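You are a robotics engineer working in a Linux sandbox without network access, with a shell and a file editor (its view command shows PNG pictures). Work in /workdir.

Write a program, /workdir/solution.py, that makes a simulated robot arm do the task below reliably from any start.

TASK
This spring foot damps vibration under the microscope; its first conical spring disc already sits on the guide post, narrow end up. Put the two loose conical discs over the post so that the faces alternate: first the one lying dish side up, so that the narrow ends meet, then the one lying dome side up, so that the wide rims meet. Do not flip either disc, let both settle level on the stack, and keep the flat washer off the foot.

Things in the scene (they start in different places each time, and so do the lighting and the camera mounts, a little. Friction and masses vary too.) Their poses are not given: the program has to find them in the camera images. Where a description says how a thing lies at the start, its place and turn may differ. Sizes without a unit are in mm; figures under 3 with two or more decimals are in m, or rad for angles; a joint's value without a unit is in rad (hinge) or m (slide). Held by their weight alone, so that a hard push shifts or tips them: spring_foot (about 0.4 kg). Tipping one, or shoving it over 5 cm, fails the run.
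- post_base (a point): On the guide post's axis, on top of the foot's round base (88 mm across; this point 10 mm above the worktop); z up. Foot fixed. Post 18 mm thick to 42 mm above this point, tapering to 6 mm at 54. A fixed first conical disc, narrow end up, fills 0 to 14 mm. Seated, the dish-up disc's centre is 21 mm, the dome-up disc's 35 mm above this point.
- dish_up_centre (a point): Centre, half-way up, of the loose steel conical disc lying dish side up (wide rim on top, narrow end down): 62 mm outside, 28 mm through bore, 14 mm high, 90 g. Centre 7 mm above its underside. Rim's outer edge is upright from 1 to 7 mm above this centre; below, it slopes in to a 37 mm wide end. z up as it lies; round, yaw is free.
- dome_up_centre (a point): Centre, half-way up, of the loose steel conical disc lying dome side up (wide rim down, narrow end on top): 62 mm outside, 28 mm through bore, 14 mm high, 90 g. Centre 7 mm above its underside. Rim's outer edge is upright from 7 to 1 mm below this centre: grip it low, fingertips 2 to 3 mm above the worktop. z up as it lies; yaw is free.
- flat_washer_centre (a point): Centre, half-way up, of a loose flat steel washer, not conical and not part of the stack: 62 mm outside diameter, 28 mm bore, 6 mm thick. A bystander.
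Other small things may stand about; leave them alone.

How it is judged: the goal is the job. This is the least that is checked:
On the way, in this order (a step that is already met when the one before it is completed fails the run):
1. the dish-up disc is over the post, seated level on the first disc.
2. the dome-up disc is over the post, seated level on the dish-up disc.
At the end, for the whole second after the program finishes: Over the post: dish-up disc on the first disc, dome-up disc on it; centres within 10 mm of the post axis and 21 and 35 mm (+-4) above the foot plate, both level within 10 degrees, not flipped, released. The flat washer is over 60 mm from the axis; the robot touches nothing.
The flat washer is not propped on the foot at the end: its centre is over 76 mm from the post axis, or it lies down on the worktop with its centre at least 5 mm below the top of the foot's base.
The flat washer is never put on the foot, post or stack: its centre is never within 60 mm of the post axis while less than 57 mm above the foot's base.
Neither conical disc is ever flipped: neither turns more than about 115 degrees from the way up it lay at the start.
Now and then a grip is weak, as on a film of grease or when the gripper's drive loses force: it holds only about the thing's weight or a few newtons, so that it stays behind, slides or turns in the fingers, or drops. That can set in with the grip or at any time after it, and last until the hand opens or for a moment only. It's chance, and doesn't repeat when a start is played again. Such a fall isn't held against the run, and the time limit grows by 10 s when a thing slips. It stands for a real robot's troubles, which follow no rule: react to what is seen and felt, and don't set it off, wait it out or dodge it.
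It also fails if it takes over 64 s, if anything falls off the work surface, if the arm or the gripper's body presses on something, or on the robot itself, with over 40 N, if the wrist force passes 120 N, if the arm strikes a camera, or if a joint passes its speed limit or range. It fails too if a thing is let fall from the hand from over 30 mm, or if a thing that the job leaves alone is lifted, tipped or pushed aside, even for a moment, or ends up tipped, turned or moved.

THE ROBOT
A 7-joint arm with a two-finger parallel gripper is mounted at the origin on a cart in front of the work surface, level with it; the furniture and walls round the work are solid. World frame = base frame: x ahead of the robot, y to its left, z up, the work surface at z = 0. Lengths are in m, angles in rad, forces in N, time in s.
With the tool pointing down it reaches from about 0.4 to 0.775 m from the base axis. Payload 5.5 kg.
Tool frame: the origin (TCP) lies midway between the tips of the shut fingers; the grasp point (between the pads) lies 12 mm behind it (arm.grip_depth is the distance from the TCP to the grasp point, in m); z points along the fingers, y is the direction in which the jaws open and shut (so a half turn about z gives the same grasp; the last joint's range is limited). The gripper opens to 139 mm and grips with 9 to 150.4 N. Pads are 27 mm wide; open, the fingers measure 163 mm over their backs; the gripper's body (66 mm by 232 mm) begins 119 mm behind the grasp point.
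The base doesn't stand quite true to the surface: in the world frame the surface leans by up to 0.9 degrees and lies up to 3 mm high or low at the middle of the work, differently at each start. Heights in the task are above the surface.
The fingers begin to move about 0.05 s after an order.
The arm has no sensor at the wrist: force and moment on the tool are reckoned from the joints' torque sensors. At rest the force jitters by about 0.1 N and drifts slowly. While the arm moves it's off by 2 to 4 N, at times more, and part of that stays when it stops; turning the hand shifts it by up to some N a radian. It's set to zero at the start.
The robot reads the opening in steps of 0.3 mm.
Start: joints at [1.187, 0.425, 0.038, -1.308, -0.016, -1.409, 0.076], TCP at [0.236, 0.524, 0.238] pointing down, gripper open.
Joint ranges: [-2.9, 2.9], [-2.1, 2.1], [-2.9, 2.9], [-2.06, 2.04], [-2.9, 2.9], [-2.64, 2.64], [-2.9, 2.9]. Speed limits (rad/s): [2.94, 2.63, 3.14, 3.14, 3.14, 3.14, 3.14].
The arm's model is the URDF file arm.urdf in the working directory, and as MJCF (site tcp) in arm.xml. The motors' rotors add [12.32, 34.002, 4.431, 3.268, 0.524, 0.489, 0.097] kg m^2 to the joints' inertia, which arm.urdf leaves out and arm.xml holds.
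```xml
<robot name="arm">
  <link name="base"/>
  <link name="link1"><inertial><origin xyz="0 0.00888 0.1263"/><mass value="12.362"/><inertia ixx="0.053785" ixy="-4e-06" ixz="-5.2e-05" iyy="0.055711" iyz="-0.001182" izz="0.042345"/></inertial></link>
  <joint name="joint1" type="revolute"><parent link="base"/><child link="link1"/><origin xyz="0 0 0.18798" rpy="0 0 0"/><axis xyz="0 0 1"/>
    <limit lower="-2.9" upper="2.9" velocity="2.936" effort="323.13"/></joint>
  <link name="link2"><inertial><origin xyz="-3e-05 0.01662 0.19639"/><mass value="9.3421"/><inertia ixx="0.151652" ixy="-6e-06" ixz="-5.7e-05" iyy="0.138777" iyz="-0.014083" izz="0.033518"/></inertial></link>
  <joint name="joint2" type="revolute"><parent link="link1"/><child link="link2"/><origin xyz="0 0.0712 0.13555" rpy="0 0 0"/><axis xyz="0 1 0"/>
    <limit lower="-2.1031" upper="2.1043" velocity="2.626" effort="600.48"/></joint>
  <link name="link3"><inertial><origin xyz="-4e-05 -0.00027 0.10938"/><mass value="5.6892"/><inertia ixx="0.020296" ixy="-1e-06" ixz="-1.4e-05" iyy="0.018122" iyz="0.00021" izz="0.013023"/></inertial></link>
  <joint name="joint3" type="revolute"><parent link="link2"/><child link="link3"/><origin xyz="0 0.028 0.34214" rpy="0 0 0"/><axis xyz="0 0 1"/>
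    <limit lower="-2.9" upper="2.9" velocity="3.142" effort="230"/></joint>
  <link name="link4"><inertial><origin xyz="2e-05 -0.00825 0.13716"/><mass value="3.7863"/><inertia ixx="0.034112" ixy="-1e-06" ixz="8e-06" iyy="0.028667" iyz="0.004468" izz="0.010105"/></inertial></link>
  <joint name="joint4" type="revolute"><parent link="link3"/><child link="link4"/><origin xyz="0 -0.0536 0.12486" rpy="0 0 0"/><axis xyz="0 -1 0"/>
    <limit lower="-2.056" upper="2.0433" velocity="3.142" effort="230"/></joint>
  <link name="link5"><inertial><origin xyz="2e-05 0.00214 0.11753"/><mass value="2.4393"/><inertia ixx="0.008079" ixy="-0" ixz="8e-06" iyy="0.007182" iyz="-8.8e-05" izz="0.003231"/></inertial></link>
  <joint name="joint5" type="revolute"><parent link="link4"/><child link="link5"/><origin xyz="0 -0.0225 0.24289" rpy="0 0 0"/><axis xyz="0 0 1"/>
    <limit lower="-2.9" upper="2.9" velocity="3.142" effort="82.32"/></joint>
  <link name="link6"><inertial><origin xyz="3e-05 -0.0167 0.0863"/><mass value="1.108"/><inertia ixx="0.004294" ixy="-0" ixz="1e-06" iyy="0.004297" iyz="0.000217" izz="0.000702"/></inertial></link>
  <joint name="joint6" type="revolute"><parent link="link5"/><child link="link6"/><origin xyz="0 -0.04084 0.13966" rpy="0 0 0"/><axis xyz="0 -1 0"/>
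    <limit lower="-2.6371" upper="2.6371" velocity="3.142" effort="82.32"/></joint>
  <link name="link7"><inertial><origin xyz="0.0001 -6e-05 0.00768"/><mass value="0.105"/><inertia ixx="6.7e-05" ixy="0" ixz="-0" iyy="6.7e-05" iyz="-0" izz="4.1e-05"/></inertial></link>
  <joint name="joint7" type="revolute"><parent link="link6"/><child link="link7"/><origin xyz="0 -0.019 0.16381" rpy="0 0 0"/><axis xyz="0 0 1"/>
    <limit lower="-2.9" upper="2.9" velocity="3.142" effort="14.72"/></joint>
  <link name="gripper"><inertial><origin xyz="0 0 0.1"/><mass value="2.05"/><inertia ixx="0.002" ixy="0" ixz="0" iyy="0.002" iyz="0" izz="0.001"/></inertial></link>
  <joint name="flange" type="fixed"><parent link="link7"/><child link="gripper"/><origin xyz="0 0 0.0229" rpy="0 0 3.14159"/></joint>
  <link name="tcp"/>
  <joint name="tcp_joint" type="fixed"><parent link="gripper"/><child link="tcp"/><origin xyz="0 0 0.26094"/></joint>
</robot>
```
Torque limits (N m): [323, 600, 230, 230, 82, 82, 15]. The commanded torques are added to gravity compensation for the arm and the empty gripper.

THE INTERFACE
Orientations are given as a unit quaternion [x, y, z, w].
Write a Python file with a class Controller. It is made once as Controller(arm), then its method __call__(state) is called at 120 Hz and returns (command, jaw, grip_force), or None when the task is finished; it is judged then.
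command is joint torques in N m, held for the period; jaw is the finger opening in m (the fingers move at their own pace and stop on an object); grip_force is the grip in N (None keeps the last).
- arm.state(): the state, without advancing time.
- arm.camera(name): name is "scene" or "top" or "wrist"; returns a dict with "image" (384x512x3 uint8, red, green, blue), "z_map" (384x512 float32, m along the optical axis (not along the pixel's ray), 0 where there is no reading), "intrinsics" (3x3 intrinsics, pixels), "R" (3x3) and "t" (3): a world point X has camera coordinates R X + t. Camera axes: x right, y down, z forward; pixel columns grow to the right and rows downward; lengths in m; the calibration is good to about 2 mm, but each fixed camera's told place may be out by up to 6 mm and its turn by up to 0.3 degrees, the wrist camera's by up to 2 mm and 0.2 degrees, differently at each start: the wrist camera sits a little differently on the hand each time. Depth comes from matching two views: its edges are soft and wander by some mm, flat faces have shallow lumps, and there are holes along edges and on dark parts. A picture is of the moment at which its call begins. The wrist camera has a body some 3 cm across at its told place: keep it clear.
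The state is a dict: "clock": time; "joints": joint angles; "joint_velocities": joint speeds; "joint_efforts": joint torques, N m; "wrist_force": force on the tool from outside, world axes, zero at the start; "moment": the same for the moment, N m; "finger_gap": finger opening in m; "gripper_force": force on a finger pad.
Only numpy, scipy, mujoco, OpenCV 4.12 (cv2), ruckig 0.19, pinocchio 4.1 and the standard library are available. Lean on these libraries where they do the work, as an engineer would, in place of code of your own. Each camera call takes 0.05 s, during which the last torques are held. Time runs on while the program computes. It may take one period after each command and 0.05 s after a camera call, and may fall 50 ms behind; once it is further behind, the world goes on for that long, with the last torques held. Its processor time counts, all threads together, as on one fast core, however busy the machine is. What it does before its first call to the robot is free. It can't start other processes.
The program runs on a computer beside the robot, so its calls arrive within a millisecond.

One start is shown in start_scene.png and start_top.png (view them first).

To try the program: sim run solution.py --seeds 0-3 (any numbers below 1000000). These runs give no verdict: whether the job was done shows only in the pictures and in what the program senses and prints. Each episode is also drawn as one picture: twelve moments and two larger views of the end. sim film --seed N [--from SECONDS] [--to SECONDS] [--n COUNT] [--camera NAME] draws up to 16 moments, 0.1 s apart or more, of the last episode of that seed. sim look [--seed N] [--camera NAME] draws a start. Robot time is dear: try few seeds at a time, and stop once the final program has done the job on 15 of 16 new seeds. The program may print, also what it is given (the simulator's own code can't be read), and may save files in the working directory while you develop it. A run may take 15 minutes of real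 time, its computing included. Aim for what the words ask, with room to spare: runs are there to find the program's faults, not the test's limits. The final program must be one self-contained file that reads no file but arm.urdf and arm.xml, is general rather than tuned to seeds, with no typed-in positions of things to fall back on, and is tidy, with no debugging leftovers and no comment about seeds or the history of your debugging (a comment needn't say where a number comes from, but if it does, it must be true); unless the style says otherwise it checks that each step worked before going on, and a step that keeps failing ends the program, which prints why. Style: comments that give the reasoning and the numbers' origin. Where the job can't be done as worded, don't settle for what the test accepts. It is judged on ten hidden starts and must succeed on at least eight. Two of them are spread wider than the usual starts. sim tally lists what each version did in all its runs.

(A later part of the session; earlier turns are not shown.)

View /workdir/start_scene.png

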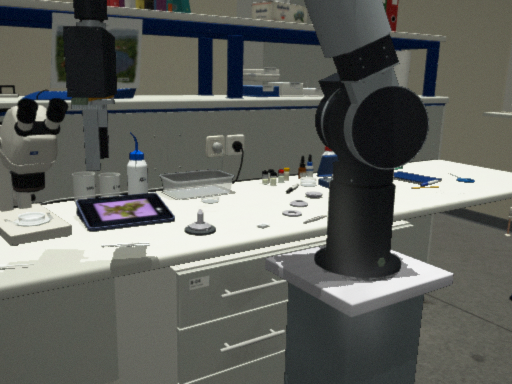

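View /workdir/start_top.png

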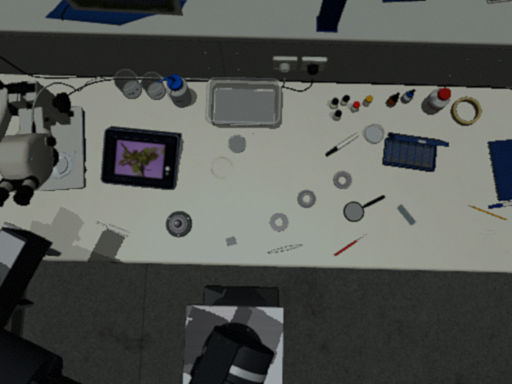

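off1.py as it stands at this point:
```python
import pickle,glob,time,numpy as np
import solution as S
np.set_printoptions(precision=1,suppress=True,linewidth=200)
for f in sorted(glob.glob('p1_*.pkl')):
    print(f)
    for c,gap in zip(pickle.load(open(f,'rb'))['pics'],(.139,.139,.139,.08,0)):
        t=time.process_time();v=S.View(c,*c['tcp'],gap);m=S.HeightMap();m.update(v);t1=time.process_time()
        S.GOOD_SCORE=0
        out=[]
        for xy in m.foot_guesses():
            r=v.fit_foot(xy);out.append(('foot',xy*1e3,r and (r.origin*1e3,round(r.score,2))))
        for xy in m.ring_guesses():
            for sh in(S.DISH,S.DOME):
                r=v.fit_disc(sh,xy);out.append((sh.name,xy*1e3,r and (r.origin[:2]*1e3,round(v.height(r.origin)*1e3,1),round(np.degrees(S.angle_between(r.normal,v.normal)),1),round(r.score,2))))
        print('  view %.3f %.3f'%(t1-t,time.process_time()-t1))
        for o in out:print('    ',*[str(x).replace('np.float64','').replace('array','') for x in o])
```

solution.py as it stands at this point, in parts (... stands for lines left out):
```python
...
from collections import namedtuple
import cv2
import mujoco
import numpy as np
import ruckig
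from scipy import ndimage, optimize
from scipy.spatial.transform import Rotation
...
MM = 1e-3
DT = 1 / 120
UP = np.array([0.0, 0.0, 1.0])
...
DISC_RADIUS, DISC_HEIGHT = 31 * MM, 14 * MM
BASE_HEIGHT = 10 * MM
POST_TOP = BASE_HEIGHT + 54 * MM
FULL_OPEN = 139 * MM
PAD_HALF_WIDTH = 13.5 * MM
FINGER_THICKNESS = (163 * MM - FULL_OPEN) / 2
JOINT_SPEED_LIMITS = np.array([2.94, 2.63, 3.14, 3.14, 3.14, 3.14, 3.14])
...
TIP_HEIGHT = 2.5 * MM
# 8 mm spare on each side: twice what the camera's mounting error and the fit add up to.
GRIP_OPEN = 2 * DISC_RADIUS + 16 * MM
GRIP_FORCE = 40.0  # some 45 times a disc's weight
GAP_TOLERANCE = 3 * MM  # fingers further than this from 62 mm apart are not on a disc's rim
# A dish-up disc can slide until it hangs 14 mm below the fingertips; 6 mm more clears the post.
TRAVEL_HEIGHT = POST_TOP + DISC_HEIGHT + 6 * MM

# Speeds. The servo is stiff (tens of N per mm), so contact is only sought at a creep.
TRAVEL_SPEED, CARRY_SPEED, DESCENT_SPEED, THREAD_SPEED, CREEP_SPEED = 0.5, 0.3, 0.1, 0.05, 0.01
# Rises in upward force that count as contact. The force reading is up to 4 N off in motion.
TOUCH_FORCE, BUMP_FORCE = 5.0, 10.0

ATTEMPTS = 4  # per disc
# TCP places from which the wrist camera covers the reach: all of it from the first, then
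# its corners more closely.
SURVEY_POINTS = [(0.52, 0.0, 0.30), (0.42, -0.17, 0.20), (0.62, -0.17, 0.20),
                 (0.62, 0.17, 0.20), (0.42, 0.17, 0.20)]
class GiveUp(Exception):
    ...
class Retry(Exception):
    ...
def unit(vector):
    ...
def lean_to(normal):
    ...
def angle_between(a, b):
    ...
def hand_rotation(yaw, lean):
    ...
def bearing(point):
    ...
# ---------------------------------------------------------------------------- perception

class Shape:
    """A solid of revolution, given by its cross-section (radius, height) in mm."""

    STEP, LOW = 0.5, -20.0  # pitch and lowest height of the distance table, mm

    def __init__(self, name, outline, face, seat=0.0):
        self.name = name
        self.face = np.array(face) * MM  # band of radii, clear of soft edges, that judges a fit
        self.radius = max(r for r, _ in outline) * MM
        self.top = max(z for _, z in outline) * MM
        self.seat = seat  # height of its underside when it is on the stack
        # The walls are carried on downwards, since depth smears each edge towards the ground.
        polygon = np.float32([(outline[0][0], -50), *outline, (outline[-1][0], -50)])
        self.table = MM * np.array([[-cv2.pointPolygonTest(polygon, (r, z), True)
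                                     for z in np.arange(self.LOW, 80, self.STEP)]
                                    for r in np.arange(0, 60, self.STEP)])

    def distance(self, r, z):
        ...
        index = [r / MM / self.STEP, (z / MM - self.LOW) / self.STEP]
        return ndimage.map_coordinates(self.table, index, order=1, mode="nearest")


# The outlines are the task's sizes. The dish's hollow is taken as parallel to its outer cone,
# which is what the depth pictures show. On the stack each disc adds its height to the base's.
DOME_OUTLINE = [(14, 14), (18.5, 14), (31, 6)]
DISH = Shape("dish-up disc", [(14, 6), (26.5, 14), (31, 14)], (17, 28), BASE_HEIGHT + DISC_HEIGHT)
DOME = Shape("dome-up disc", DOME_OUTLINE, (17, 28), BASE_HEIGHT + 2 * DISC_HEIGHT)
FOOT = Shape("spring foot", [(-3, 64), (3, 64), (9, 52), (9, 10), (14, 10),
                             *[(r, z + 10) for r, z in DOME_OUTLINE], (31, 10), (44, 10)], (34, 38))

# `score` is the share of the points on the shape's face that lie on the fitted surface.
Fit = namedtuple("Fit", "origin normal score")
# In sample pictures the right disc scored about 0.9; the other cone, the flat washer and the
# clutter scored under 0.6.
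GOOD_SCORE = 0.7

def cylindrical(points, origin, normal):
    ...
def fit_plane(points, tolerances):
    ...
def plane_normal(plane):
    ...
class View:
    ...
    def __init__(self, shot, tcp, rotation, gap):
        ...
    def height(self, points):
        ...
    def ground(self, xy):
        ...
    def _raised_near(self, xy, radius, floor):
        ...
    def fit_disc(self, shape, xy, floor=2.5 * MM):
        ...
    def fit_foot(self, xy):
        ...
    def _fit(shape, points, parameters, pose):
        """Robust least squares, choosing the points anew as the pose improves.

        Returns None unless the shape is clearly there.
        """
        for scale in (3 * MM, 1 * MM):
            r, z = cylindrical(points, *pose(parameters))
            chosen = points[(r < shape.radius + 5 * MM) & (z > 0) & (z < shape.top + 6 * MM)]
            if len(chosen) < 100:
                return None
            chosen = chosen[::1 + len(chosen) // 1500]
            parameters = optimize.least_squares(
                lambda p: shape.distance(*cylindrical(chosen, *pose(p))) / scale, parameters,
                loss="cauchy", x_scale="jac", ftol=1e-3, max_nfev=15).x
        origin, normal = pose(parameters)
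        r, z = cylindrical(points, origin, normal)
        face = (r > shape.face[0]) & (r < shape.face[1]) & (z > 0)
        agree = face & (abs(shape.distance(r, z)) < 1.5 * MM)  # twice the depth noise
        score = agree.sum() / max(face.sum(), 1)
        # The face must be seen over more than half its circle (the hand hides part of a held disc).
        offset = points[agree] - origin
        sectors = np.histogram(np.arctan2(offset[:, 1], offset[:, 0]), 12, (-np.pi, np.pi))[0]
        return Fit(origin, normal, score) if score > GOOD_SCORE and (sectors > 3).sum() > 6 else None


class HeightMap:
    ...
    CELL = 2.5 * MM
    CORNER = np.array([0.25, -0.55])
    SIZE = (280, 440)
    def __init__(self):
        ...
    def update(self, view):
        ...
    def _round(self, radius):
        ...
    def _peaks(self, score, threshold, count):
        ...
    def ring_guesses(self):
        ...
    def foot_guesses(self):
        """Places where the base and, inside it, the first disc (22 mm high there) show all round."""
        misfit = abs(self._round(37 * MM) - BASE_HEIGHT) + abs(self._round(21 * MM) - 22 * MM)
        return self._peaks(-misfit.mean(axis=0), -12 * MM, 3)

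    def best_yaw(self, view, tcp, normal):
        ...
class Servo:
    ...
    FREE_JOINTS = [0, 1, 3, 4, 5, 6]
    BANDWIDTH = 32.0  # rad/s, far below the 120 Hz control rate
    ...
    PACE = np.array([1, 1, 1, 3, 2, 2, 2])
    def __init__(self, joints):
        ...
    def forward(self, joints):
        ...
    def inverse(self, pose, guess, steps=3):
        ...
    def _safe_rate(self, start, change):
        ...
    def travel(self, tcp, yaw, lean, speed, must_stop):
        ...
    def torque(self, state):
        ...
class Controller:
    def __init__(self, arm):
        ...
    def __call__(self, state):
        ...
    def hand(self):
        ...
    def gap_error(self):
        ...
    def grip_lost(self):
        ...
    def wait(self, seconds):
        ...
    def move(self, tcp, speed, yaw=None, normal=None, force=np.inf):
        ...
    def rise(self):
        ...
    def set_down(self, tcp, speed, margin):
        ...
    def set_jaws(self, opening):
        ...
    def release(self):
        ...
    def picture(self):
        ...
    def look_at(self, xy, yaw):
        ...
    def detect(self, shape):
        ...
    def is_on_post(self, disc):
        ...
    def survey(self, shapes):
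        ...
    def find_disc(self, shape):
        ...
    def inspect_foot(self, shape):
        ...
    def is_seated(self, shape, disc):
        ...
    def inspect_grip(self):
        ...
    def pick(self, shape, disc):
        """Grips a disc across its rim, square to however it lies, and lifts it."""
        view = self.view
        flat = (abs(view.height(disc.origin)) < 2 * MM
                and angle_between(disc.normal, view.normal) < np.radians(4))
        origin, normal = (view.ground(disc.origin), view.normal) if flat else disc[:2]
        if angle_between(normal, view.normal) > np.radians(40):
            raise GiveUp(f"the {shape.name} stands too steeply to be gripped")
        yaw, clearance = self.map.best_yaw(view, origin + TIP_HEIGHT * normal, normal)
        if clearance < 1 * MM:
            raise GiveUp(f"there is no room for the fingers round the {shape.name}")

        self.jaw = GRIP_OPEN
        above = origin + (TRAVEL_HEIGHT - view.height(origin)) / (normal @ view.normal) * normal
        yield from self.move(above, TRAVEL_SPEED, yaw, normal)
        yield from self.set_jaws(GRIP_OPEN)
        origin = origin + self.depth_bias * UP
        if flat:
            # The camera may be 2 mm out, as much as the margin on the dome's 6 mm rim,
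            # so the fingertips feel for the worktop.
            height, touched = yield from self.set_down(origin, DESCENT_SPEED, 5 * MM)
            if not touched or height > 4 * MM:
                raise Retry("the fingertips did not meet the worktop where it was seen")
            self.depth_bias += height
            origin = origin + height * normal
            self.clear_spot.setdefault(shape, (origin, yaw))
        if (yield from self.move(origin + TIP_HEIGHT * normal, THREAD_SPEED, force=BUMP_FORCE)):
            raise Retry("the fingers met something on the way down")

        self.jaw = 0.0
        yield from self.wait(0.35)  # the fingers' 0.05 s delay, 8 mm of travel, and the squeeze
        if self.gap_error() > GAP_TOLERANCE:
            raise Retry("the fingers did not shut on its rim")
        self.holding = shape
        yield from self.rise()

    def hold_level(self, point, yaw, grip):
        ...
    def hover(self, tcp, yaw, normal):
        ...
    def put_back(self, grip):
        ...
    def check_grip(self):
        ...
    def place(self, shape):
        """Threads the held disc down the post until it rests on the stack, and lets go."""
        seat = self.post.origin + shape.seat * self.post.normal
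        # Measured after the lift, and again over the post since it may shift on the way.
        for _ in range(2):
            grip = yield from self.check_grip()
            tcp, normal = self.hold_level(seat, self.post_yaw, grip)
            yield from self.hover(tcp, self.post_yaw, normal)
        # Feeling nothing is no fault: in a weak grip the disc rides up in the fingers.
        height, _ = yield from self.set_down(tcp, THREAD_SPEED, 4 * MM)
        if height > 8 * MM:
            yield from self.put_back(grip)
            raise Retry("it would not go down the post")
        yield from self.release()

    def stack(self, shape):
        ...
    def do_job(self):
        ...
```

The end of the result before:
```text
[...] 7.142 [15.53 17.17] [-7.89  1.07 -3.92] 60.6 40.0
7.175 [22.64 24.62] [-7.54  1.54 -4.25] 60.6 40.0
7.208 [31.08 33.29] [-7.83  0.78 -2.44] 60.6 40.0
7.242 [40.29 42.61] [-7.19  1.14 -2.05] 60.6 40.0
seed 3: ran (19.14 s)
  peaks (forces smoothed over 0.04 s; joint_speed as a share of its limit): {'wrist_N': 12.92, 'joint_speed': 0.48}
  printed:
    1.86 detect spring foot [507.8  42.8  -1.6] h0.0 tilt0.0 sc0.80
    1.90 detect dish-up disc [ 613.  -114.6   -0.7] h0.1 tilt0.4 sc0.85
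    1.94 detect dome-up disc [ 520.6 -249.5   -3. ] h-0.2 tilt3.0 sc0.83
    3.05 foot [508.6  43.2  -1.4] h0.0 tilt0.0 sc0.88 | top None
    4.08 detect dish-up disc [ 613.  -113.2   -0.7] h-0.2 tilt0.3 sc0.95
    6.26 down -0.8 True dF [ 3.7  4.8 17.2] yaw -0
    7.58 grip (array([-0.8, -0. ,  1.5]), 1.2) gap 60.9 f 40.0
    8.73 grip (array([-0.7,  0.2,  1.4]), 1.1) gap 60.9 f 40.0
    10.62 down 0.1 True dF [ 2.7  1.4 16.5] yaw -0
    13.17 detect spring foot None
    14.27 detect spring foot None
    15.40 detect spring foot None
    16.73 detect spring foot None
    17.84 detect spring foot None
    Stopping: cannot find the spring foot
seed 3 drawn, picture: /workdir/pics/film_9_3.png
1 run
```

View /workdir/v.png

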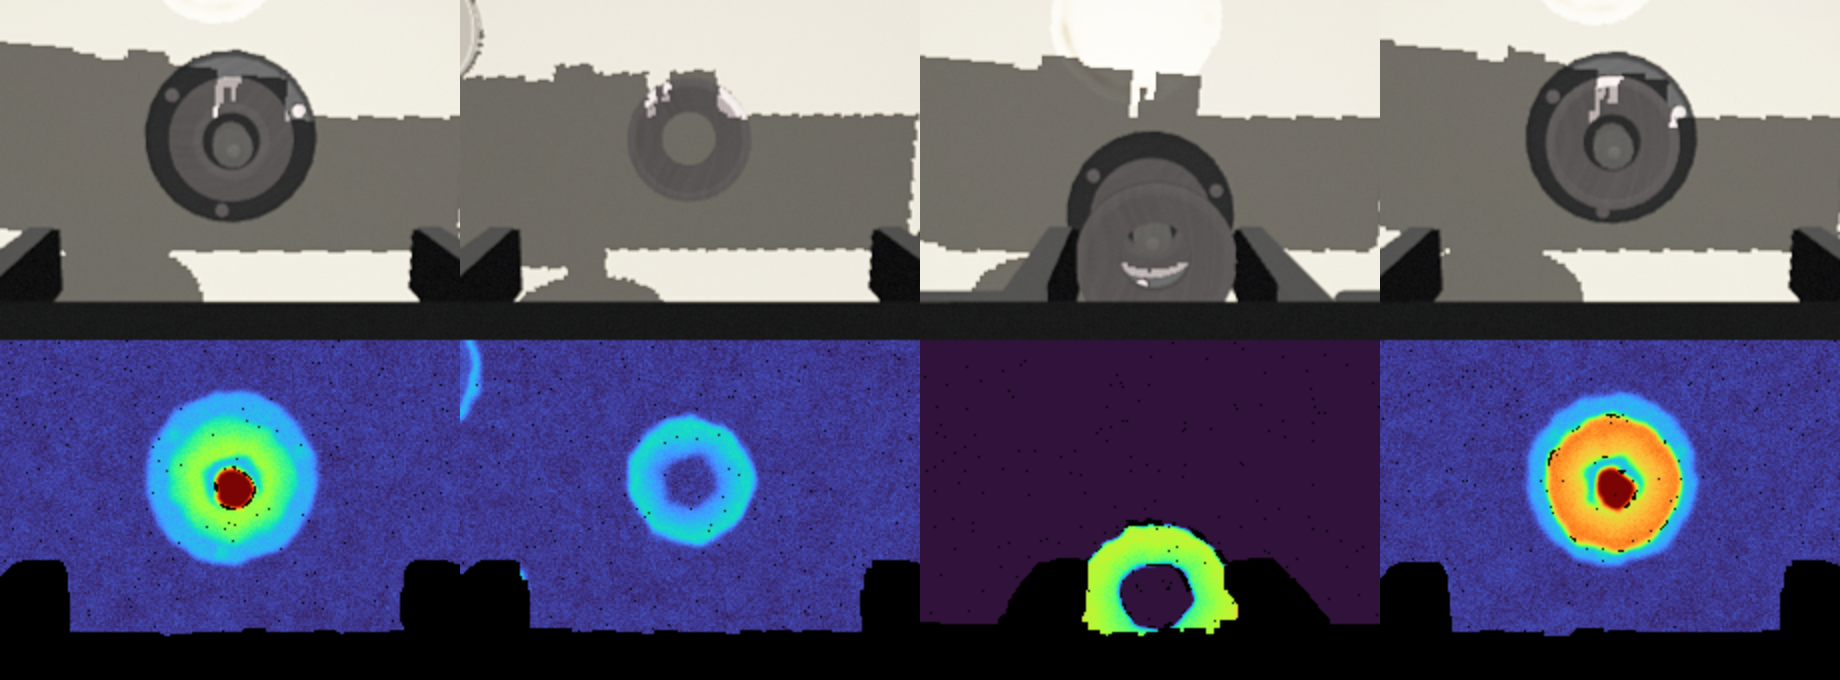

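```bash
cd /workdir; cp logs/*.pkl s3.pkl; cat > off2.py <<'E'
import pickle,sys,numpy as np,solution as S
np.set_printoptions(precision=1,suppress=True,linewidth=220)
V=pickle.load(open(sys.argv[1],'rb'));S.GOOD_SCORE=0
xy=np.array([.5086,.0432])
for i,a in enumerate(V):
    if a[3]<.07: continue
    v=S.View(*a);f=v.fit_foot(xy);m=S.HeightMap();m.update(v)
    r,z=S.cylindrical(v.points,v.ground(xy),v.normal)
    print(i,f and (f.origin*1e3,round(f.score,2)),m.foot_guesses()[:1]*1e3,np.array([np.percentile(z[(r>a)&(r<a+.002)],[20,80]) if ((r>a)&(r<a+.002)).any() else [0,0] for a in np.arange(.032,.046,.002)]).ravel()*1e3)
    d=v.fit_disc(S.DISH,xy);print('     dish',d and (d.origin*1e3,v.height(d.origin)*1e3,d.score))
E
python3 off2.py s3.pkl
```

```text
0 (array([507.9,  42.8,  -1.6]), np.float64(0.81)) [[508.8  43.7]] [10.7 13.   9.8 11.5  9.4 11.   8.5 10.3  6.8  9.5  4.   7.8  1.7  5.1]
     dish (array([507.9,  43.4,  10.2]), np.float64(11.727336710810222), np.float64(0.32086614173228345))
1 (array([508.6,  43.2,  -1.4]), np.float64(0.88)) [[508.8  43.7]] [10.1 12.   9.4 11.   9.5 10.9  9.3 10.6  8.3  9.9  4.9  7.9  1.   3.8]
     dish (array([507.4,  43. ,  12. ]), np.float64(13.433007602036504), np.float64(0.25682704811443435))
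2 None [] [0. 0. 0. 0. 0. 0. 0. 0. 0. 0. 0. 0. 0. 0.]
     dish None
5 (array([508.1,  43.2,  -1.4]), np.float64(0.52)) [[566.2 241.2]] [17.4 24.5 11.  16.2  9.7 11.8  9.3 10.8  8.1  9.9  4.7  7.6  1.   3.5]
     dish (array([509.1,  43.2,  22.6]), np.float64(23.936648783460456), np.float64(0.9560499186109603))
6 (array([508.5,  43. ,  -1.5]), np.float64(0.47)) [[568.8 251.2]] [10.8 23.7  9.5 18.5  9.2 13.7  8.9 11.3  6.9 10.   4.2  7.2  1.6  4.6]
     dish (array([507.9,  43.8,  21.6]), np.float64(23.118256977451463), np.float64(0.7594254937163375))
7 (array([508.8,  44.2,  -1.4]), np.float64(0.63)) [] [10.  25.5  9.5 14.6  9.6 12.4  9.2 11.1  7.7 10.   3.7  8.5  0.6  5.1]
     dish (array([509.8,  45.5,  22.1]), np.float64(23.508312206715814), np.float64(0.869281045751634))
8 None [[ 736.3 -468.8]] [ 9.6 11.4  8.7 10.8  9.2 10.4  8.2  9.9  6.8  8.9  2.8  6.2  0.2  2.6]
     dish None
9 None [] [ 9.3 11.3  9.9 11.2  8.8 10.8  8.2 10.   5.7  8.8  2.3  6.1  0.2  2.5]
     dish None
10 (array([508.9,  42.7,  -1.6]), np.float64(0.64)) [] [10.5 25.4  9.7 13.1  9.5 12.7  9.1 11.5  7.7 10.4  3.7  7.9  0.6  4. ]
     dish (array([509.3,  42.5,  22.1]), np.float64(23.645146259916977), np.float64(0.9009287925696594))
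```

```bash
cd /workdir; python3 - <<'E'
s=open('solution.py').read()
def R(a,b):
    global s
    assert s.count(a)==1,a
    s=s.replace(a,b)
R("def __init__(self, name, outline, face, seat=0.0):","def __init__(self, name, outline, face, tolerance, seat=0.0):")
R("that judges a fit\n","that judges a fit\n        self.tolerance = tolerance * MM  # how near the surface the points in that band must be\n")
R('''DISH = Shape("dish-up disc", [(14, 6), (26.5, 14), (31, 14)], (17, 28), BASE_HEIGHT + DISC_HEIGHT)
DOME = Shape("dome-up disc", DOME_OUTLINE, (17, 28), BASE_HEIGHT + 2 * DISC_HEIGHT)
FOOT = Shape("spring foot", [(-3, 64), (3, 64), (9, 52), (9, 10), (14, 10),
                             *[(r, z + 10) for r, z in DOME_OUTLINE], (31, 10), (44, 10)], (34, 38))
''','''DISH_OUTLINE = [(14, 6), (26.5, 14), (31, 14)]
FOOT_OUTLINE = [(-3, 64), (3, 64), (9, 52), (9, 10), (14, 10),
                *[(r, z + 10) for r, z in DOME_OUTLINE], (31, 10), (44, 10)]
# A disc's tolerance is twice the depth noise. The foot is judged on the outer ring of its base,
# which shows under any stack, and more loosely, because soft edges border it on both sides.
DISH = Shape("dish-up disc", DISH_OUTLINE, face=(17, 28), tolerance=1.5, seat=BASE_HEIGHT + DISC_HEIGHT)
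DOME = Shape("dome-up disc", DOME_OUTLINE, face=(17, 28), tolerance=1.5, seat=BASE_HEIGHT + 2 * DISC_HEIGHT)
FOOT = Shape("spring foot", FOOT_OUTLINE, face=(37, 42), tolerance=3.5)
''')
R("< 1.5 * MM)  # twice the depth noise","< shape.tolerance)")
R('''        """Places where the base and, inside it, the first disc (22 mm high there) show all round."""
        misfit = abs(self._round(37 * MM) - BASE_HEIGHT) + abs(self._round(21 * MM) - 22 * MM)
        return self._peaks(-misfit.mean(axis=0), -12 * MM, 3)''','''        """Places with the base all round and, inside it, a stack at least one disc high."""
        misfit = abs(self._round(39 * MM) - BASE_HEIGHT) + np.maximum(22 * MM - self._round(21 * MM), 0)
        return self._peaks(-misfit.mean(axis=0), -12 * MM, 6)''')
R('''# Speeds. The servo is stiff (tens of N per mm), so contact is only sought at a creep.
TRAVEL_SPEED, CARRY_SPEED, DESCENT_SPEED, THREAD_SPEED, CREEP_SPEED = 0.5, 0.3, 0.1, 0.05, 0.01''','''# Speeds. The arm is heavy (meeting the worktop at 10 mm/s peaks at 30 N), so contact is only
# sought at a creep.
TRAVEL_SPEED, CARRY_SPEED, DESCENT_SPEED, THREAD_SPEED, CREEP_SPEED = 0.5, 0.3, 0.1, 0.05, 0.005''')
R("DESCENT_SPEED, 5 * MM)","DESCENT_SPEED, 4 * MM)")
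R("THREAD_SPEED, 4 * MM)","THREAD_SPEED, 2.5 * MM)")
R("""        self.jaw = 0.0
""","""        yield from self.wait(0.1)  # for the servo to make up its last tenths of a millimetre
        self.jaw = 0.0
""")
open('solution.py','w').write(s)
E
python3 off2.py s3.pkl | cut -c1-110 | grep -v dish; OMP_NUM_THREADS=1 python3 off1.py | grep foot; rm logs/*;  cat solution.py logtail.py > dev.py; sim run dev.py --seeds 0-3
```

```text
0 (array([507.9,  42.8,  -1.6]), np.float64(0.99)) [[508.8  43.7]] [10.7 13.   9.8 11.5  9.4 11.   8.5 10.3  6
1 (array([508.6,  43.2,  -1.4]), np.float64(1.0)) [[508.8  43.7]] [10.1 12.   9.4 11.   9.5 10.9  9.3 10.6  8.
2 None [] [0. 0. 0. 0. 0. 0. 0. 0. 0. 0. 0. 0. 0. 0.]
5 (array([508.1,  43.2,  -1.4]), np.float64(1.0)) [[508.8  43.7]] [17.4 24.5 11.  16.2  9.7 11.8  9.3 10.8  8.
6 (array([508.5,  43. ,  -1.5]), np.float64(0.94)) [[506.2  43.7]] [10.8 23.7  9.5 18.5  9.2 13.7  8.9 11.3  6
7 (array([508.8,  44.2,  -1.4]), np.float64(0.95)) [[508.8  48.7]] [10.  25.5  9.5 14.6  9.6 12.4  9.2 11.1  7
8 None [[ 736.3 -468.8]] [ 9.6 11.4  8.7 10.8  9.2 10.4  8.2  9.9  6.8  8.9  2.8  6.2  0.2  2.6]
9 None [[591.2 441.3]] [ 9.3 11.3  9.9 11.2  8.8 10.8  8.2 10.   5.7  8.8  2.3  6.1  0.2  2.5]
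10 (array([508.9,  42.7,  -1.6]), np.float64(0.94)) [[508.8  41.3]] [10.5 25.4  9.7 13.1  9.5 12.7  9.1 11.5  
     foot [586.2 438.8] None
     foot [568.8 238.8] None
     foot [496.2 106.2] (([495.2, 106. ,   0.7]), (1.0))
     foot [598.8 443.8] None
     foot [571.2 241.2] None
     foot [581.2 238.8] None
     foot [501.2 106.2] (([496.5, 104.9,   0.9]), (1.0))
     foot [573.8 236.2] None
     foot [618.8 131.2] (([618.5, 131.5,   1.8]), (0.99))
     foot [583.8 436.2] None
     foot [581.2 236.2] None
     foot [616.2 133.7] (([619. , 131.8,   1.5]), (1.0))
     foot [618.8 131.2] (([618.8, 131.8,   1.7]), (1.0))
     foot [618.8 131.2] (([619.6, 132.4,   1.8]), (1.0))
     foot [573.8 238.8] None
     foot [618.8 131.2] (([619. , 132.1,   1.5]), (1.0))
seed 0: ran (22.92 s)
  peaks (forces smoothed over 0.04 s; joint_speed as a share of its limit): {'wrist_N': 8.13, 'joint_speed': 0.34}
  printed:
    1.85 detect spring foot [567.8 113.9   3. ] h0.0 tilt0.0 sc1.00
    1.90 detect dish-up disc [ 441.  -115.3    0.4] h-0.5 tilt0.3 sc0.83
    1.95 detect dome-up disc [565.8  -6.6   1.4] h-0.5 tilt1.7 sc0.87
    3.08 foot [568.6 112.3   3.7] h0.0 tilt0.0 sc1.00 | top None
    4.26 detect dish-up disc [ 442.2 -115.1    1.8] h-0.1 tilt0.4 sc0.94
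    6.63 down 0.5 True dF [ 2.   2.2 11.8] yaw 0
    8.07 grip (array([-1. ,  0. ,  2.8]), 0.9) gap 60.6 f 40.0
    9.46 grip (array([-1.1,  0.8,  2.5]), 1.0) gap 60.6 f 40.0
    11.40 down 0.5 True dF [ 1.5  2.1 10.1] yaw 0
    12.84 foot [568.5 112.3   3.7] h0.0 tilt0.0 sc0.99 | top [569.7 112.7  27.7] h24.0 tilt0.2 sc0.96
    12.8 s, dish-up disc: seated
    13.73 detect dome-up disc [566.2  -6.9   2.5] h-0.2 tilt0.3 sc0.96
    16.20 down 0.0 True dF [2.  1.4 9.1] yaw 0
    17.63 grip (array([-0.7,  0.6,  2.8]), 1.4) gap 60.1 f 40.0
    18.55 grip (array([-0.9,  0.3,  2.8]), 1.8) gap 60.1 f 40.0
    20.23 down 0.2 True dF [2.2 1.9 7.2] yaw 0
    21.62 foot [568.5 112.3   3.7] h0.0 tilt0.0 sc0.95 | top [569.4 111.8  41.8] h38.1 tilt0.6 sc0.98
    21.6 s, dome-up disc: seated
seed 1: ran (23.14 s)
  peaks (forces smoothed over 0.04 s; joint_speed as a share of its limit): {'wrist_N': 8.46, 'joint_speed': 0.33}
  printed:
    1.86 detect spring foot [608.9  35.6  -0.3] h0.0 tilt0.0 sc1.00
    1.90 detect dish-up disc [ 465.2 -159.     2.4] h0.5 tilt2.3 sc0.77
    1.94 detect dome-up disc [644.2 -98.   -1.5] h-0.8 tilt2.5 sc0.90
    3.04 foot [609.2  35.8  -0.4] h0.0 tilt0.0 sc1.00 | top None
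    4.17 detect dish-up disc [ 467.  -156.2    1.6] h-0.0 tilt0.4 sc0.94
    6.81 down -0.8 True dF [ 2.2  2.9 13.7] yaw 0
    8.23 grip (array([-1.1, -0.9,  1.7]), 1.3) gap 60.6 f 40.0
    9.55 grip (array([-0.8, -1. ,  1.7]), 1.3) gap 60.6 f 40.0
    11.56 down -0.0 True dF [2.2 1.6 6.8] yaw 0
    12.94 foot [608.7  35.8  -0.4] h0.0 tilt0.0 sc0.99 | top [610.5  35.7  23.5] h23.9 tilt0.2 sc0.95
    12.9 s, dish-up disc: seated
    13.88 detect dome-up disc [644.2 -96.9  -0.9] h-0.2 tilt0.6 sc0.97
    16.29 down 0.1 True dF [2.6 2.3 9.9] yaw 0
    17.73 grip (array([-0.6, -1.4,  1.9]), 1.5) gap 60.1 f 40.0
    18.70 grip (array([-0.5, -1.2,  1.9]), 1.2) gap 60.1 f 40.0
    20.50 down -0.4 True dF [2.3 1.7 7.8] yaw 0
    21.84 foot [608.8  35.9  -0.4] h0.0 tilt0.0 sc0.96 | top [609.6  36.2  37.4] h37.8 tilt0.6 sc0.97
    21.8 s, dome-up disc: seated
seed 2: ran (24.14 s)
  peaks (forces smoothed over 0.04 s; joint_speed as a share of its limit): {'wrist_N': 10.2, 'joint_speed': 0.36}
  printed:
    1.86 detect spring foot [565.5  63.3  -1.4] h0.0 tilt0.0 sc1.00
    1.88 detect dish-up disc None
    1.89 detect dome-up disc [663.5 -90.9  -2.6] h-0.3 tilt1.8 sc0.88
    3.00 detect dish-up disc [ 446.4 -209.5   -4.4] h-0.5 tilt0.5 sc0.91
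    4.21 foot [565.7  63.6  -0.4] h0.0 tilt0.0 sc1.00 | top None
    5.44 detect dish-up disc [ 446.7 -207.1   -3.6] h-0.2 tilt0.3 sc0.95
    7.63 down 1.4 True dF [ 2.7  1.8 13.8] yaw 0
    9.05 grip (array([-1. ,  0.8,  3.6]), 1.0) gap 60.9 f 40.0
    10.56 grip (array([-0.9,  0.8,  3.5]), 1.0) gap 60.9 f 40.0
    12.43 down 0.3 True dF [1.9 1.4 7.7] yaw -0
    13.87 foot [564.9  63.8  -0.4] h0.0 tilt0.0 sc0.99 | top [566.3  63.1  23.7] h24.0 tilt0.1 sc0.96
    13.9 s, dish-up disc: seated
    14.91 detect dome-up disc [662.  -90.4  -1.9] h-0.1 tilt0.7 sc0.95
    17.28 down -0.0 True dF [1.9 1.4 8. ] yaw 0
    18.72 grip (array([-1.2,  0.4,  3.6]), 1.3) gap 60.1 f 40.0
    19.84 grip (array([-1. ,  0.6,  3.5]), 0.6) gap 60.1 f 40.0
    21.45 down 0.3 True dF [1.1 1.7 6.7] yaw -0
    22.84 foot [565.2  63.6  -0.4] h0.0 tilt0.0 sc0.97 | top [565.3  62.9  37.7] h38.0 tilt1.0 sc0.98
    22.8 s, dome-up disc: seated
seed 3: ran (23.68 s)
  peaks (forces smoothed over 0.04 s; joint_speed as a share of its limit): {'wrist_N': 8.96, 'joint_speed': 0.48}
  printed:
    1.86 detect spring foot [507.8  42.8  -1.6] h0.0 tilt0.0 sc0.99
    1.90 detect dish-up disc [ 613.  -114.6   -0.7] h0.1 tilt0.4 sc0.85
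    1.94 detect dome-up disc [ 520.6 -249.5   -3. ] h-0.2 tilt3.0 sc0.83
    3.05 foot [508.6  43.2  -1.4] h0.0 tilt0.0 sc1.00 | top None
    4.08 detect dish-up disc [ 613.  -113.2   -0.7] h-0.2 tilt0.3 sc0.95
    6.63 down -0.8 True dF [ 3.6  3.  11.3] yaw 0
    8.07 grip (array([-0.8, -0.3,  1.7]), 1.2) gap 60.9 f 40.0
    9.21 grip (array([-0.7, -0.4,  1.5]), 1.1) gap 60.9 f 40.0
    11.19 down 0.1 True dF [1.7 1.4 7.4] yaw 0
    12.63 foot [507.9  43.4  -1.4] h0.0 tilt0.0 sc1.00 | top [508.9  42.7  22.6] h23.9 tilt0.5 sc0.95
    12.6 s, dish-up disc: seated
    13.84 detect dome-up disc [ 520.5 -247.7   -2.7] h-0.3 tilt1.0 sc0.96
    16.31 down 0.0 True dF [ 2.1  2.  10.5] yaw -0
    17.74 grip (array([0.2, 0.3, 1.7]), 0.2) gap 60.1 f 40.0
    19.23 grip (array([-0.2, -0.1,  1.7]), 0.8) gap 60.1 f 40.0
    20.99 down -0.1 True dF [1.9 2.6 6.5] yaw -0
    22.38 foot [508.2  43.6  -1.4] h0.0 tilt0.0 sc0.94 | top [507.7  42.8  36.6] h37.9 tilt0.6 sc0.98
    22.4 s, dome-up disc: seated
seed 0 drawn, picture: /workdir/pics/film_13_0.png
seed 1 drawn, picture: /workdir/pics/film_13_1.png
seed 2 drawn, picture: /workdir/pics/film_13_2.png
seed 3 drawn, picture: /workdir/pics/film_13_3.png
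4 run
```

View /workdir/pics/film_13_3.png

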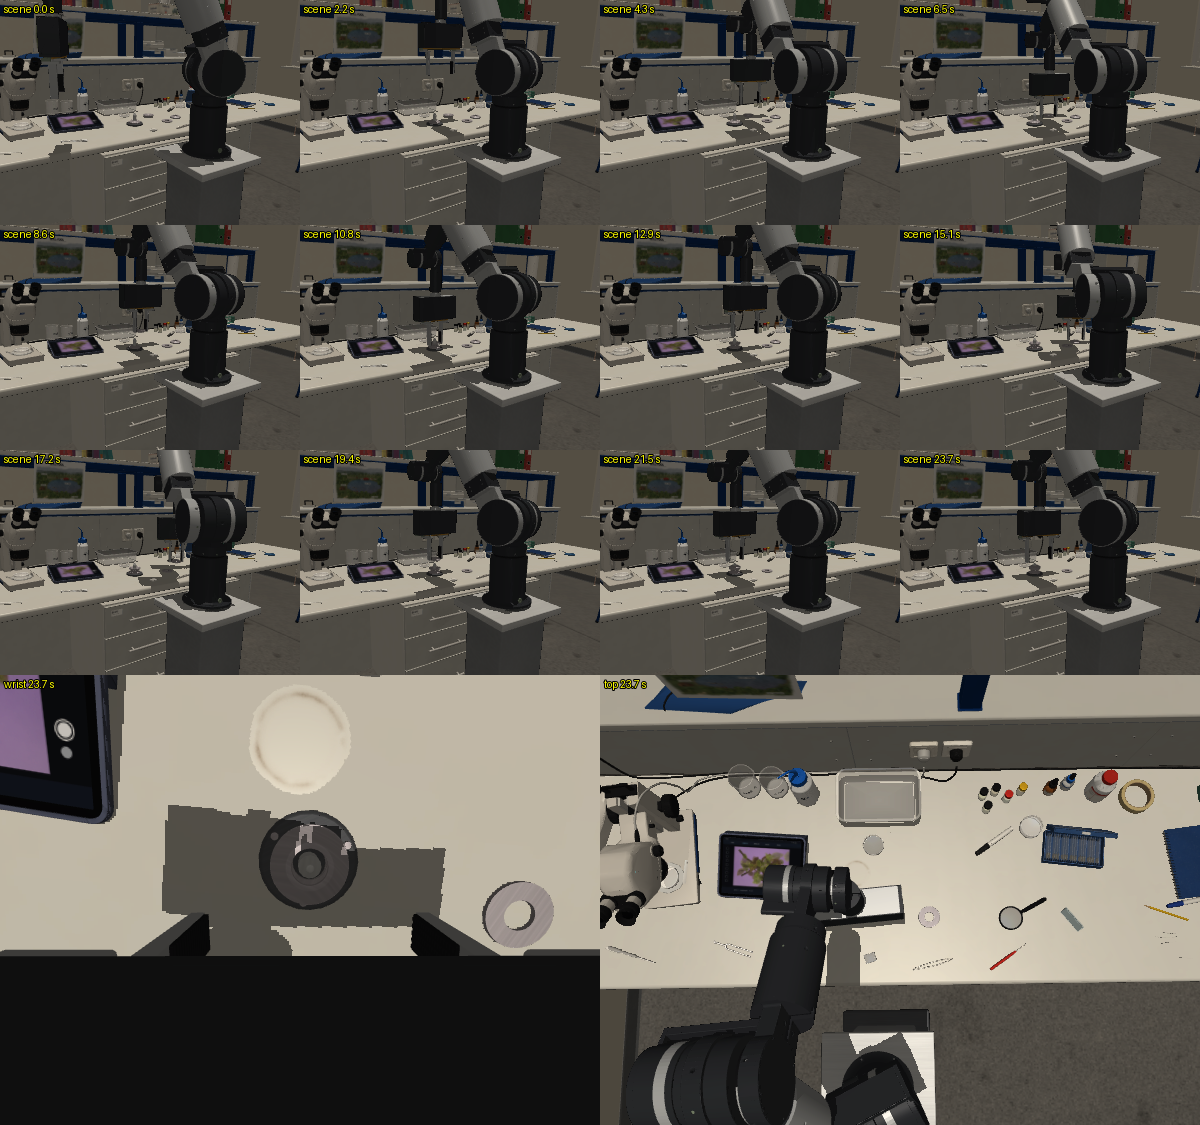

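```bash
cd /workdir; sed -i 's/^GAP_TOLERANCE = 3 \* MM  # .*/# The pads give, so a gripped 62 mm disc reads 60 to 61 mm. Much further off, it is not on its rim.\nGAP_TOLERANCE = 4 * MM/' solution.py
cat > faulttail.py <<'E'
Logged=Controller
class Controller(Logged):
    def __init__(s,arm):
        super().__init__(arm); s.done={}; s.until=-1
    def __call__(s,st):
        r=super().__call__(st)
        if r is None: return r
        if s.holding and s.holding not in s.done:
            p=s.hand()[0]; d=np.linalg.norm((p-s.post.origin)[:2])
            if d<DROP[s.holding is DOME] and p[2]>0.01:
                s.done[s.holding]=1; s.until=st['clock']+.12; s.P('INJECT drop at',p*1e3,round(d*1e3))
        return (r[0],0.065,r[2]) if st['clock']<s.until else r
E
i=0; for D in "(0.11,0.07)" "(0.07,0.04)" "(0.04,0.02)" "(0.02,1)"; do i=$((i+1)); (cat solution.py logtail.py; echo "DROP=$D"; cat faulttail.py) > fault$i.py; sim run fault$i.py --seeds $((i+20)); done
```

```text
seed 21: ran (49.23 s)
  peaks (forces smoothed over 0.04 s; joint_speed as a share of its limit): {'wrist_N': 15.53, 'joint_speed': 0.58}
  printed:
    1.87 detect spring foot [541.8 122.3   0.3] h0.0 tilt0.0 sc1.00
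    1.91 detect dish-up disc [ 675.  -224.4    1.9] h-0.1 tilt1.0 sc0.79
    1.95 detect dome-up disc [ 565.5 -330.2    3.9] h-0.7 tilt2.5 sc0.80
    3.09 foot [542.8 122.4   0.9] h0.0 tilt0.0 sc1.00 | top None
    4.46 detect dish-up disc [ 674.4 -222.8    1.2] h-0.4 tilt0.5 sc0.95
    6.99 down -0.7 True dF [3.  1.9 8.2] yaw 0
    8.42 grip (array([-1.2,  0.3,  2.1]), 0.8) gap 60.6 f 40.0
    9.43 INJECT drop at [583.6  21.2  84.5] 109
    9.8 s, dish-up disc: it slipped from the fingers
    10.68 foot [542.7 122.9   0.9] h0.0 tilt0.0 sc1.00 | top None
    11.35 detect dish-up disc [568.2  51.    1. ] h-0.1 tilt0.6 sc0.96
    12.03 detect dish-up disc [568.   51.1   0.7] h-0.3 tilt0.3 sc0.95
    15.22 down 0.0 True dF [ 2.8  1.8 11. ] yaw -70
    16.65 grip (array([-1.8, -0.5,  2. ]), 1.1) gap 60.9 f 40.0
    18.68 grip (array([-1.9, -0.4,  2.2]), 0.7) gap 60.9 f 40.0
    20.77 down -0.4 True dF [1.7 2.  7.7] yaw 0
    22.22 foot [541.9 122.8   0.9] h0.0 tilt0.0 sc1.00 | top [544.2 122.3  24.8] h23.9 tilt0.4 sc0.96
    22.2 s, dish-up disc: seated
    23.72 detect dome-up disc [ 564.7 -328.4    3.5] h-0.2 tilt0.4 sc0.96
    26.08 down 0.2 True dF [2.3 1.7 9.2] yaw 0
    27.51 grip (array([-0.6,  0.6,  1.9]), 0.7) gap 60.1 f 40.0
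    28.93 INJECT drop at [547.3  54.4  84. ] 69
    29.2 s, dome-up disc: it slipped from the fingers
    30.18 foot [542.1 123.6   0.9] h0.0 tilt0.0 sc0.86 | top None
    30.64 detect dome-up disc [553.2  59.3   6.4] h5.1 tilt11.9 sc0.97
    31.36 detect dome-up disc [553.   59.9   6.3] h5.1 tilt10.3 sc0.96
    35.1 s, dome-up disc: it slipped from the fingers
    37.49 foot [542.4 124.    0.9] h0.0 tilt0.0 sc0.87 | top None
    38.23 detect dome-up disc [550.7  59.2   6.3] h5.1 tilt10.7 sc0.97
    42.63 grip (array([-0.5,  0.7,  1.9]), 0.7) gap 60.1 f 40.0
    44.77 grip (array([-0.4,  0.1,  2. ]), 1.3) gap 60.1 f 40.0
    46.53 down -0.1 True dF [1.4 2.4 5.1] yaw -0
    47.93 foot [541.7 124.6   0.9] h0.0 tilt0.0 sc0.94 | top [543.7 124.1  38.8] h37.9 tilt0.8 sc0.97
    47.9 s, dome-up disc: seated
seed 21 drawn, picture: /workdir/pics/film_14_21.png
1 run
seed 22: ran (28.27 s)
  peaks (forces smoothed over 0.04 s; joint_speed as a share of its limit): {'wrist_N': 7.51, 'joint_speed': 0.45}
  printed:
    1.86 detect spring foot [546.7  49.8  -3.3] h-0.0 tilt0.0 sc0.98
    1.88 detect dish-up disc [ 525.3 -257.2   -1.8] h-0.4 tilt1.1 sc0.82
    1.91 detect dome-up disc [481.2 -50.5  -3. ] h-0.6 tilt0.9 sc0.85
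    3.01 foot [546.5  50.   -2.8] h-0.0 tilt0.0 sc1.00 | top None
    4.25 detect dish-up disc [ 524.8 -255.4   -1.6] h-0.3 tilt0.5 sc0.95
    6.54 down 0.9 True dF [ 1.9  1.2 11.2] yaw 0
    7.96 grip (array([-1. ,  0.5,  3.2]), 1.2) gap 60.9 f 22.1
    8.90 INJECT drop at [542.9 -18.1  80.8] 68
    9.2 s, dish-up disc: it slipped from the fingers
    10.15 foot [546.4  50.4  -2.8] h-0.0 tilt0.0 sc1.00 | top None
    10.63 detect dish-up disc [553.3 -43.6  -2.5] h-0.3 tilt0.7 sc0.95
    11.46 detect dish-up disc [553.4 -42.8  -2.7] h-0.2 tilt0.4 sc0.96
    14.41 down 0.0 True dF [1.4 2.2 9.3] yaw 50
    15.82 grip (array([-1.7,  0.1,  3.4]), 0.8) gap 60.9 f 40.0
    17.12 grip (array([-1.5,  0.2,  3.3]), 0.7) gap 60.9 f 40.0
    19.09 down 0.0 True dF [ 2.4  1.5 10.2] yaw -0
    20.53 foot [545.9  50.3  -2.8] h-0.0 tilt0.0 sc0.99 | top [547.6  50.1  21.1] h23.9 tilt0.2 sc0.96
    20.5 s, dish-up disc: seated
    21.43 detect dome-up disc [481.6 -49.4  -2.3] h-0.4 tilt0.8 sc0.97
    23.90 down -0.0 True dF [ 2.9  1.7 12.4] yaw 0
    25.32 grip (array([-0.8,  0.2,  3.4]), 1.3) gap 60.9 f 15.7
    25.74 INJECT drop at [525.7  18.1  81.4] 38
    26.0 s, dome-up disc: it slipped from the fingers
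    26.98 foot [546.2  50.2  -2.8] h0.0 tilt0.0 sc0.89 | top [548.6  54.7  35.1] h37.9 tilt1.4 sc0.97
    27.0 s, dome-up disc: seated
seed 22 drawn, picture: /workdir/pics/film_15_22.png
1 run
seed 23: ran (24.26 s)
  peaks (forces smoothed over 0.04 s; joint_speed as a share of its limit): {'wrist_N': 8.14, 'joint_speed': 0.5}
  printed:
    1.85 detect spring foot None
    1.88 detect dish-up disc [ 664.1 -106.8    5.8] h-0.5 tilt0.3 sc0.82
    1.92 detect dome-up disc [508.8   5.6   3.8] h-0.8 tilt1.5 sc0.81
    3.01 detect spring foot None
    4.12 detect spring foot None
    5.47 detect spring foot None
    6.61 detect spring foot [440.8 226.1   2.3] h0.0 tilt0.0 sc0.99
    7.58 foot [441.9 226.1   2.3] h0.0 tilt0.0 sc1.00 | top None
    9.01 detect dish-up disc [ 664.5 -105.1    5.8] h-0.3 tilt0.5 sc0.95
    11.87 down -2.2 True dF [ 2.1  1.3 10.4] yaw 0
    13.29 grip (array([-0.9,  0.8,  0.2]), 1.6) gap 60.6 f 40.0
    14.64 INJECT drop at [463.9 194.9  85.9] 38
    14.9 s, dish-up disc: it slipped from the fingers
    15.88 foot [442.  225.5   2.3] h0.0 tilt0.0 sc0.89 | top [439.2 229.   26.1] h23.8 tilt0.0 sc0.97
    15.9 s, dish-up disc: seated
    16.98 detect dome-up disc [509.3   6.8   4.1] h-0.2 tilt0.4 sc0.95
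    19.46 down 0.1 True dF [ 1.7  1.  11.4] yaw 0
    20.88 grip (array([-0.1,  0.7,  0.7]), 0.9) gap 59.8 f 40.0
    21.73 INJECT drop at [448.5 207.3  86. ] 19
    22.0 s, dome-up disc: it slipped from the fingers
    22.96 foot [441.8 226.    2.3] h0.0 tilt0.0 sc0.85 | top [438.6 230.8  40.1] h37.9 tilt0.5 sc0.98
    23.0 s, dome-up disc: seated
seed 23 drawn, picture: /workdir/pics/film_16_23.png
1 run
seed 24: ran (35.08 s)
  peaks (forces smoothed over 0.04 s; joint_speed as a share of its limit): {'wrist_N': 10.05, 'joint_speed': 0.36}
  printed:
    1.87 detect spring foot [562.6  92.3   3. ] h0.0 tilt0.0 sc0.99
    1.91 detect dish-up disc [525.5 -38.8   0.6] h-0.3 tilt0.2 sc0.76
    1.95 detect dome-up disc [ 477.1 -252.8   -2.7] h-0.5 tilt3.5 sc0.84
    3.07 foot [562.5  92.8   3. ] h0.0 tilt0.0 sc1.00 | top None
    4.01 detect dish-up disc [526.  -38.1   0.9] h-0.2 tilt0.7 sc0.97
    6.42 down 0.3 True dF [ 2.6  2.3 13.3] yaw -0
    7.84 grip (array([-0.9, -1.2,  2.8]), 0.9) gap 60.6 f 40.0
    8.39 INJECT drop at [557.8  73.9  86.8] 20
    8.6 s, dish-up disc: it slipped from the fingers
    9.62 foot [563.2  93.1   3. ] h0.0 tilt0.0 sc0.91 | top [558.9  92.4  26.8] h23.9 tilt0.2 sc0.96
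    9.6 s, dish-up disc: seated
    10.94 detect dome-up disc [ 477.4 -251.8   -2.2] h-0.2 tilt0.8 sc0.97
    13.41 down 0.0 True dF [ 2.7  1.9 11.3] yaw -0
    14.19 INJECT drop at [ 477.3 -251.9   10.2] 356
    14.5 s, dome-up disc: it slipped from the fingers
    16.27 foot [563.   92.9   3. ] h0.0 tilt0.0 sc0.91 | top None
    17.59 detect dome-up disc [ 477.5 -251.    -2. ] h-0.0 tilt0.6 sc0.98
    20.07 down -0.0 True dF [ 2.8  2.2 10.2] yaw -0
    21.51 grip (array([-0.1, -1.8,  3.1]), 0.7) gap 55.7 f 0.4
    21.5 s, dome-up disc: it slipped from the fingers
    23.17 foot [562.9  93.1   3. ] h0.0 tilt0.0 sc0.92 | top None
    24.49 detect dome-up disc [ 490.2 -226.6   -1.8] h-0.2 tilt0.8 sc0.98
    25.11 detect dome-up disc [ 489.6 -226.9   -1.8] h-0.2 tilt0.7 sc0.97
    27.59 down 0.0 True dF [ 2.   2.  13.1] yaw -0
    29.02 grip (array([-0.2, -1.9,  2.9]), 0.6) gap 60.1 f 40.0
    30.63 grip (array([-0.4, -1.2,  2.8]), 0.7) gap 60.1 f 40.0
    32.39 down -0.1 True dF [1.7 2.6 5.8] yaw 0
    33.78 foot [562.9  92.9   3. ] h0.0 tilt0.0 sc0.91 | top [562.3  93.   40.9] h37.9 tilt1.1 sc0.97
    33.8 s, dome-up disc: seated
seed 24 drawn, picture: /workdir/pics/film_17_24.png
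1 run
```

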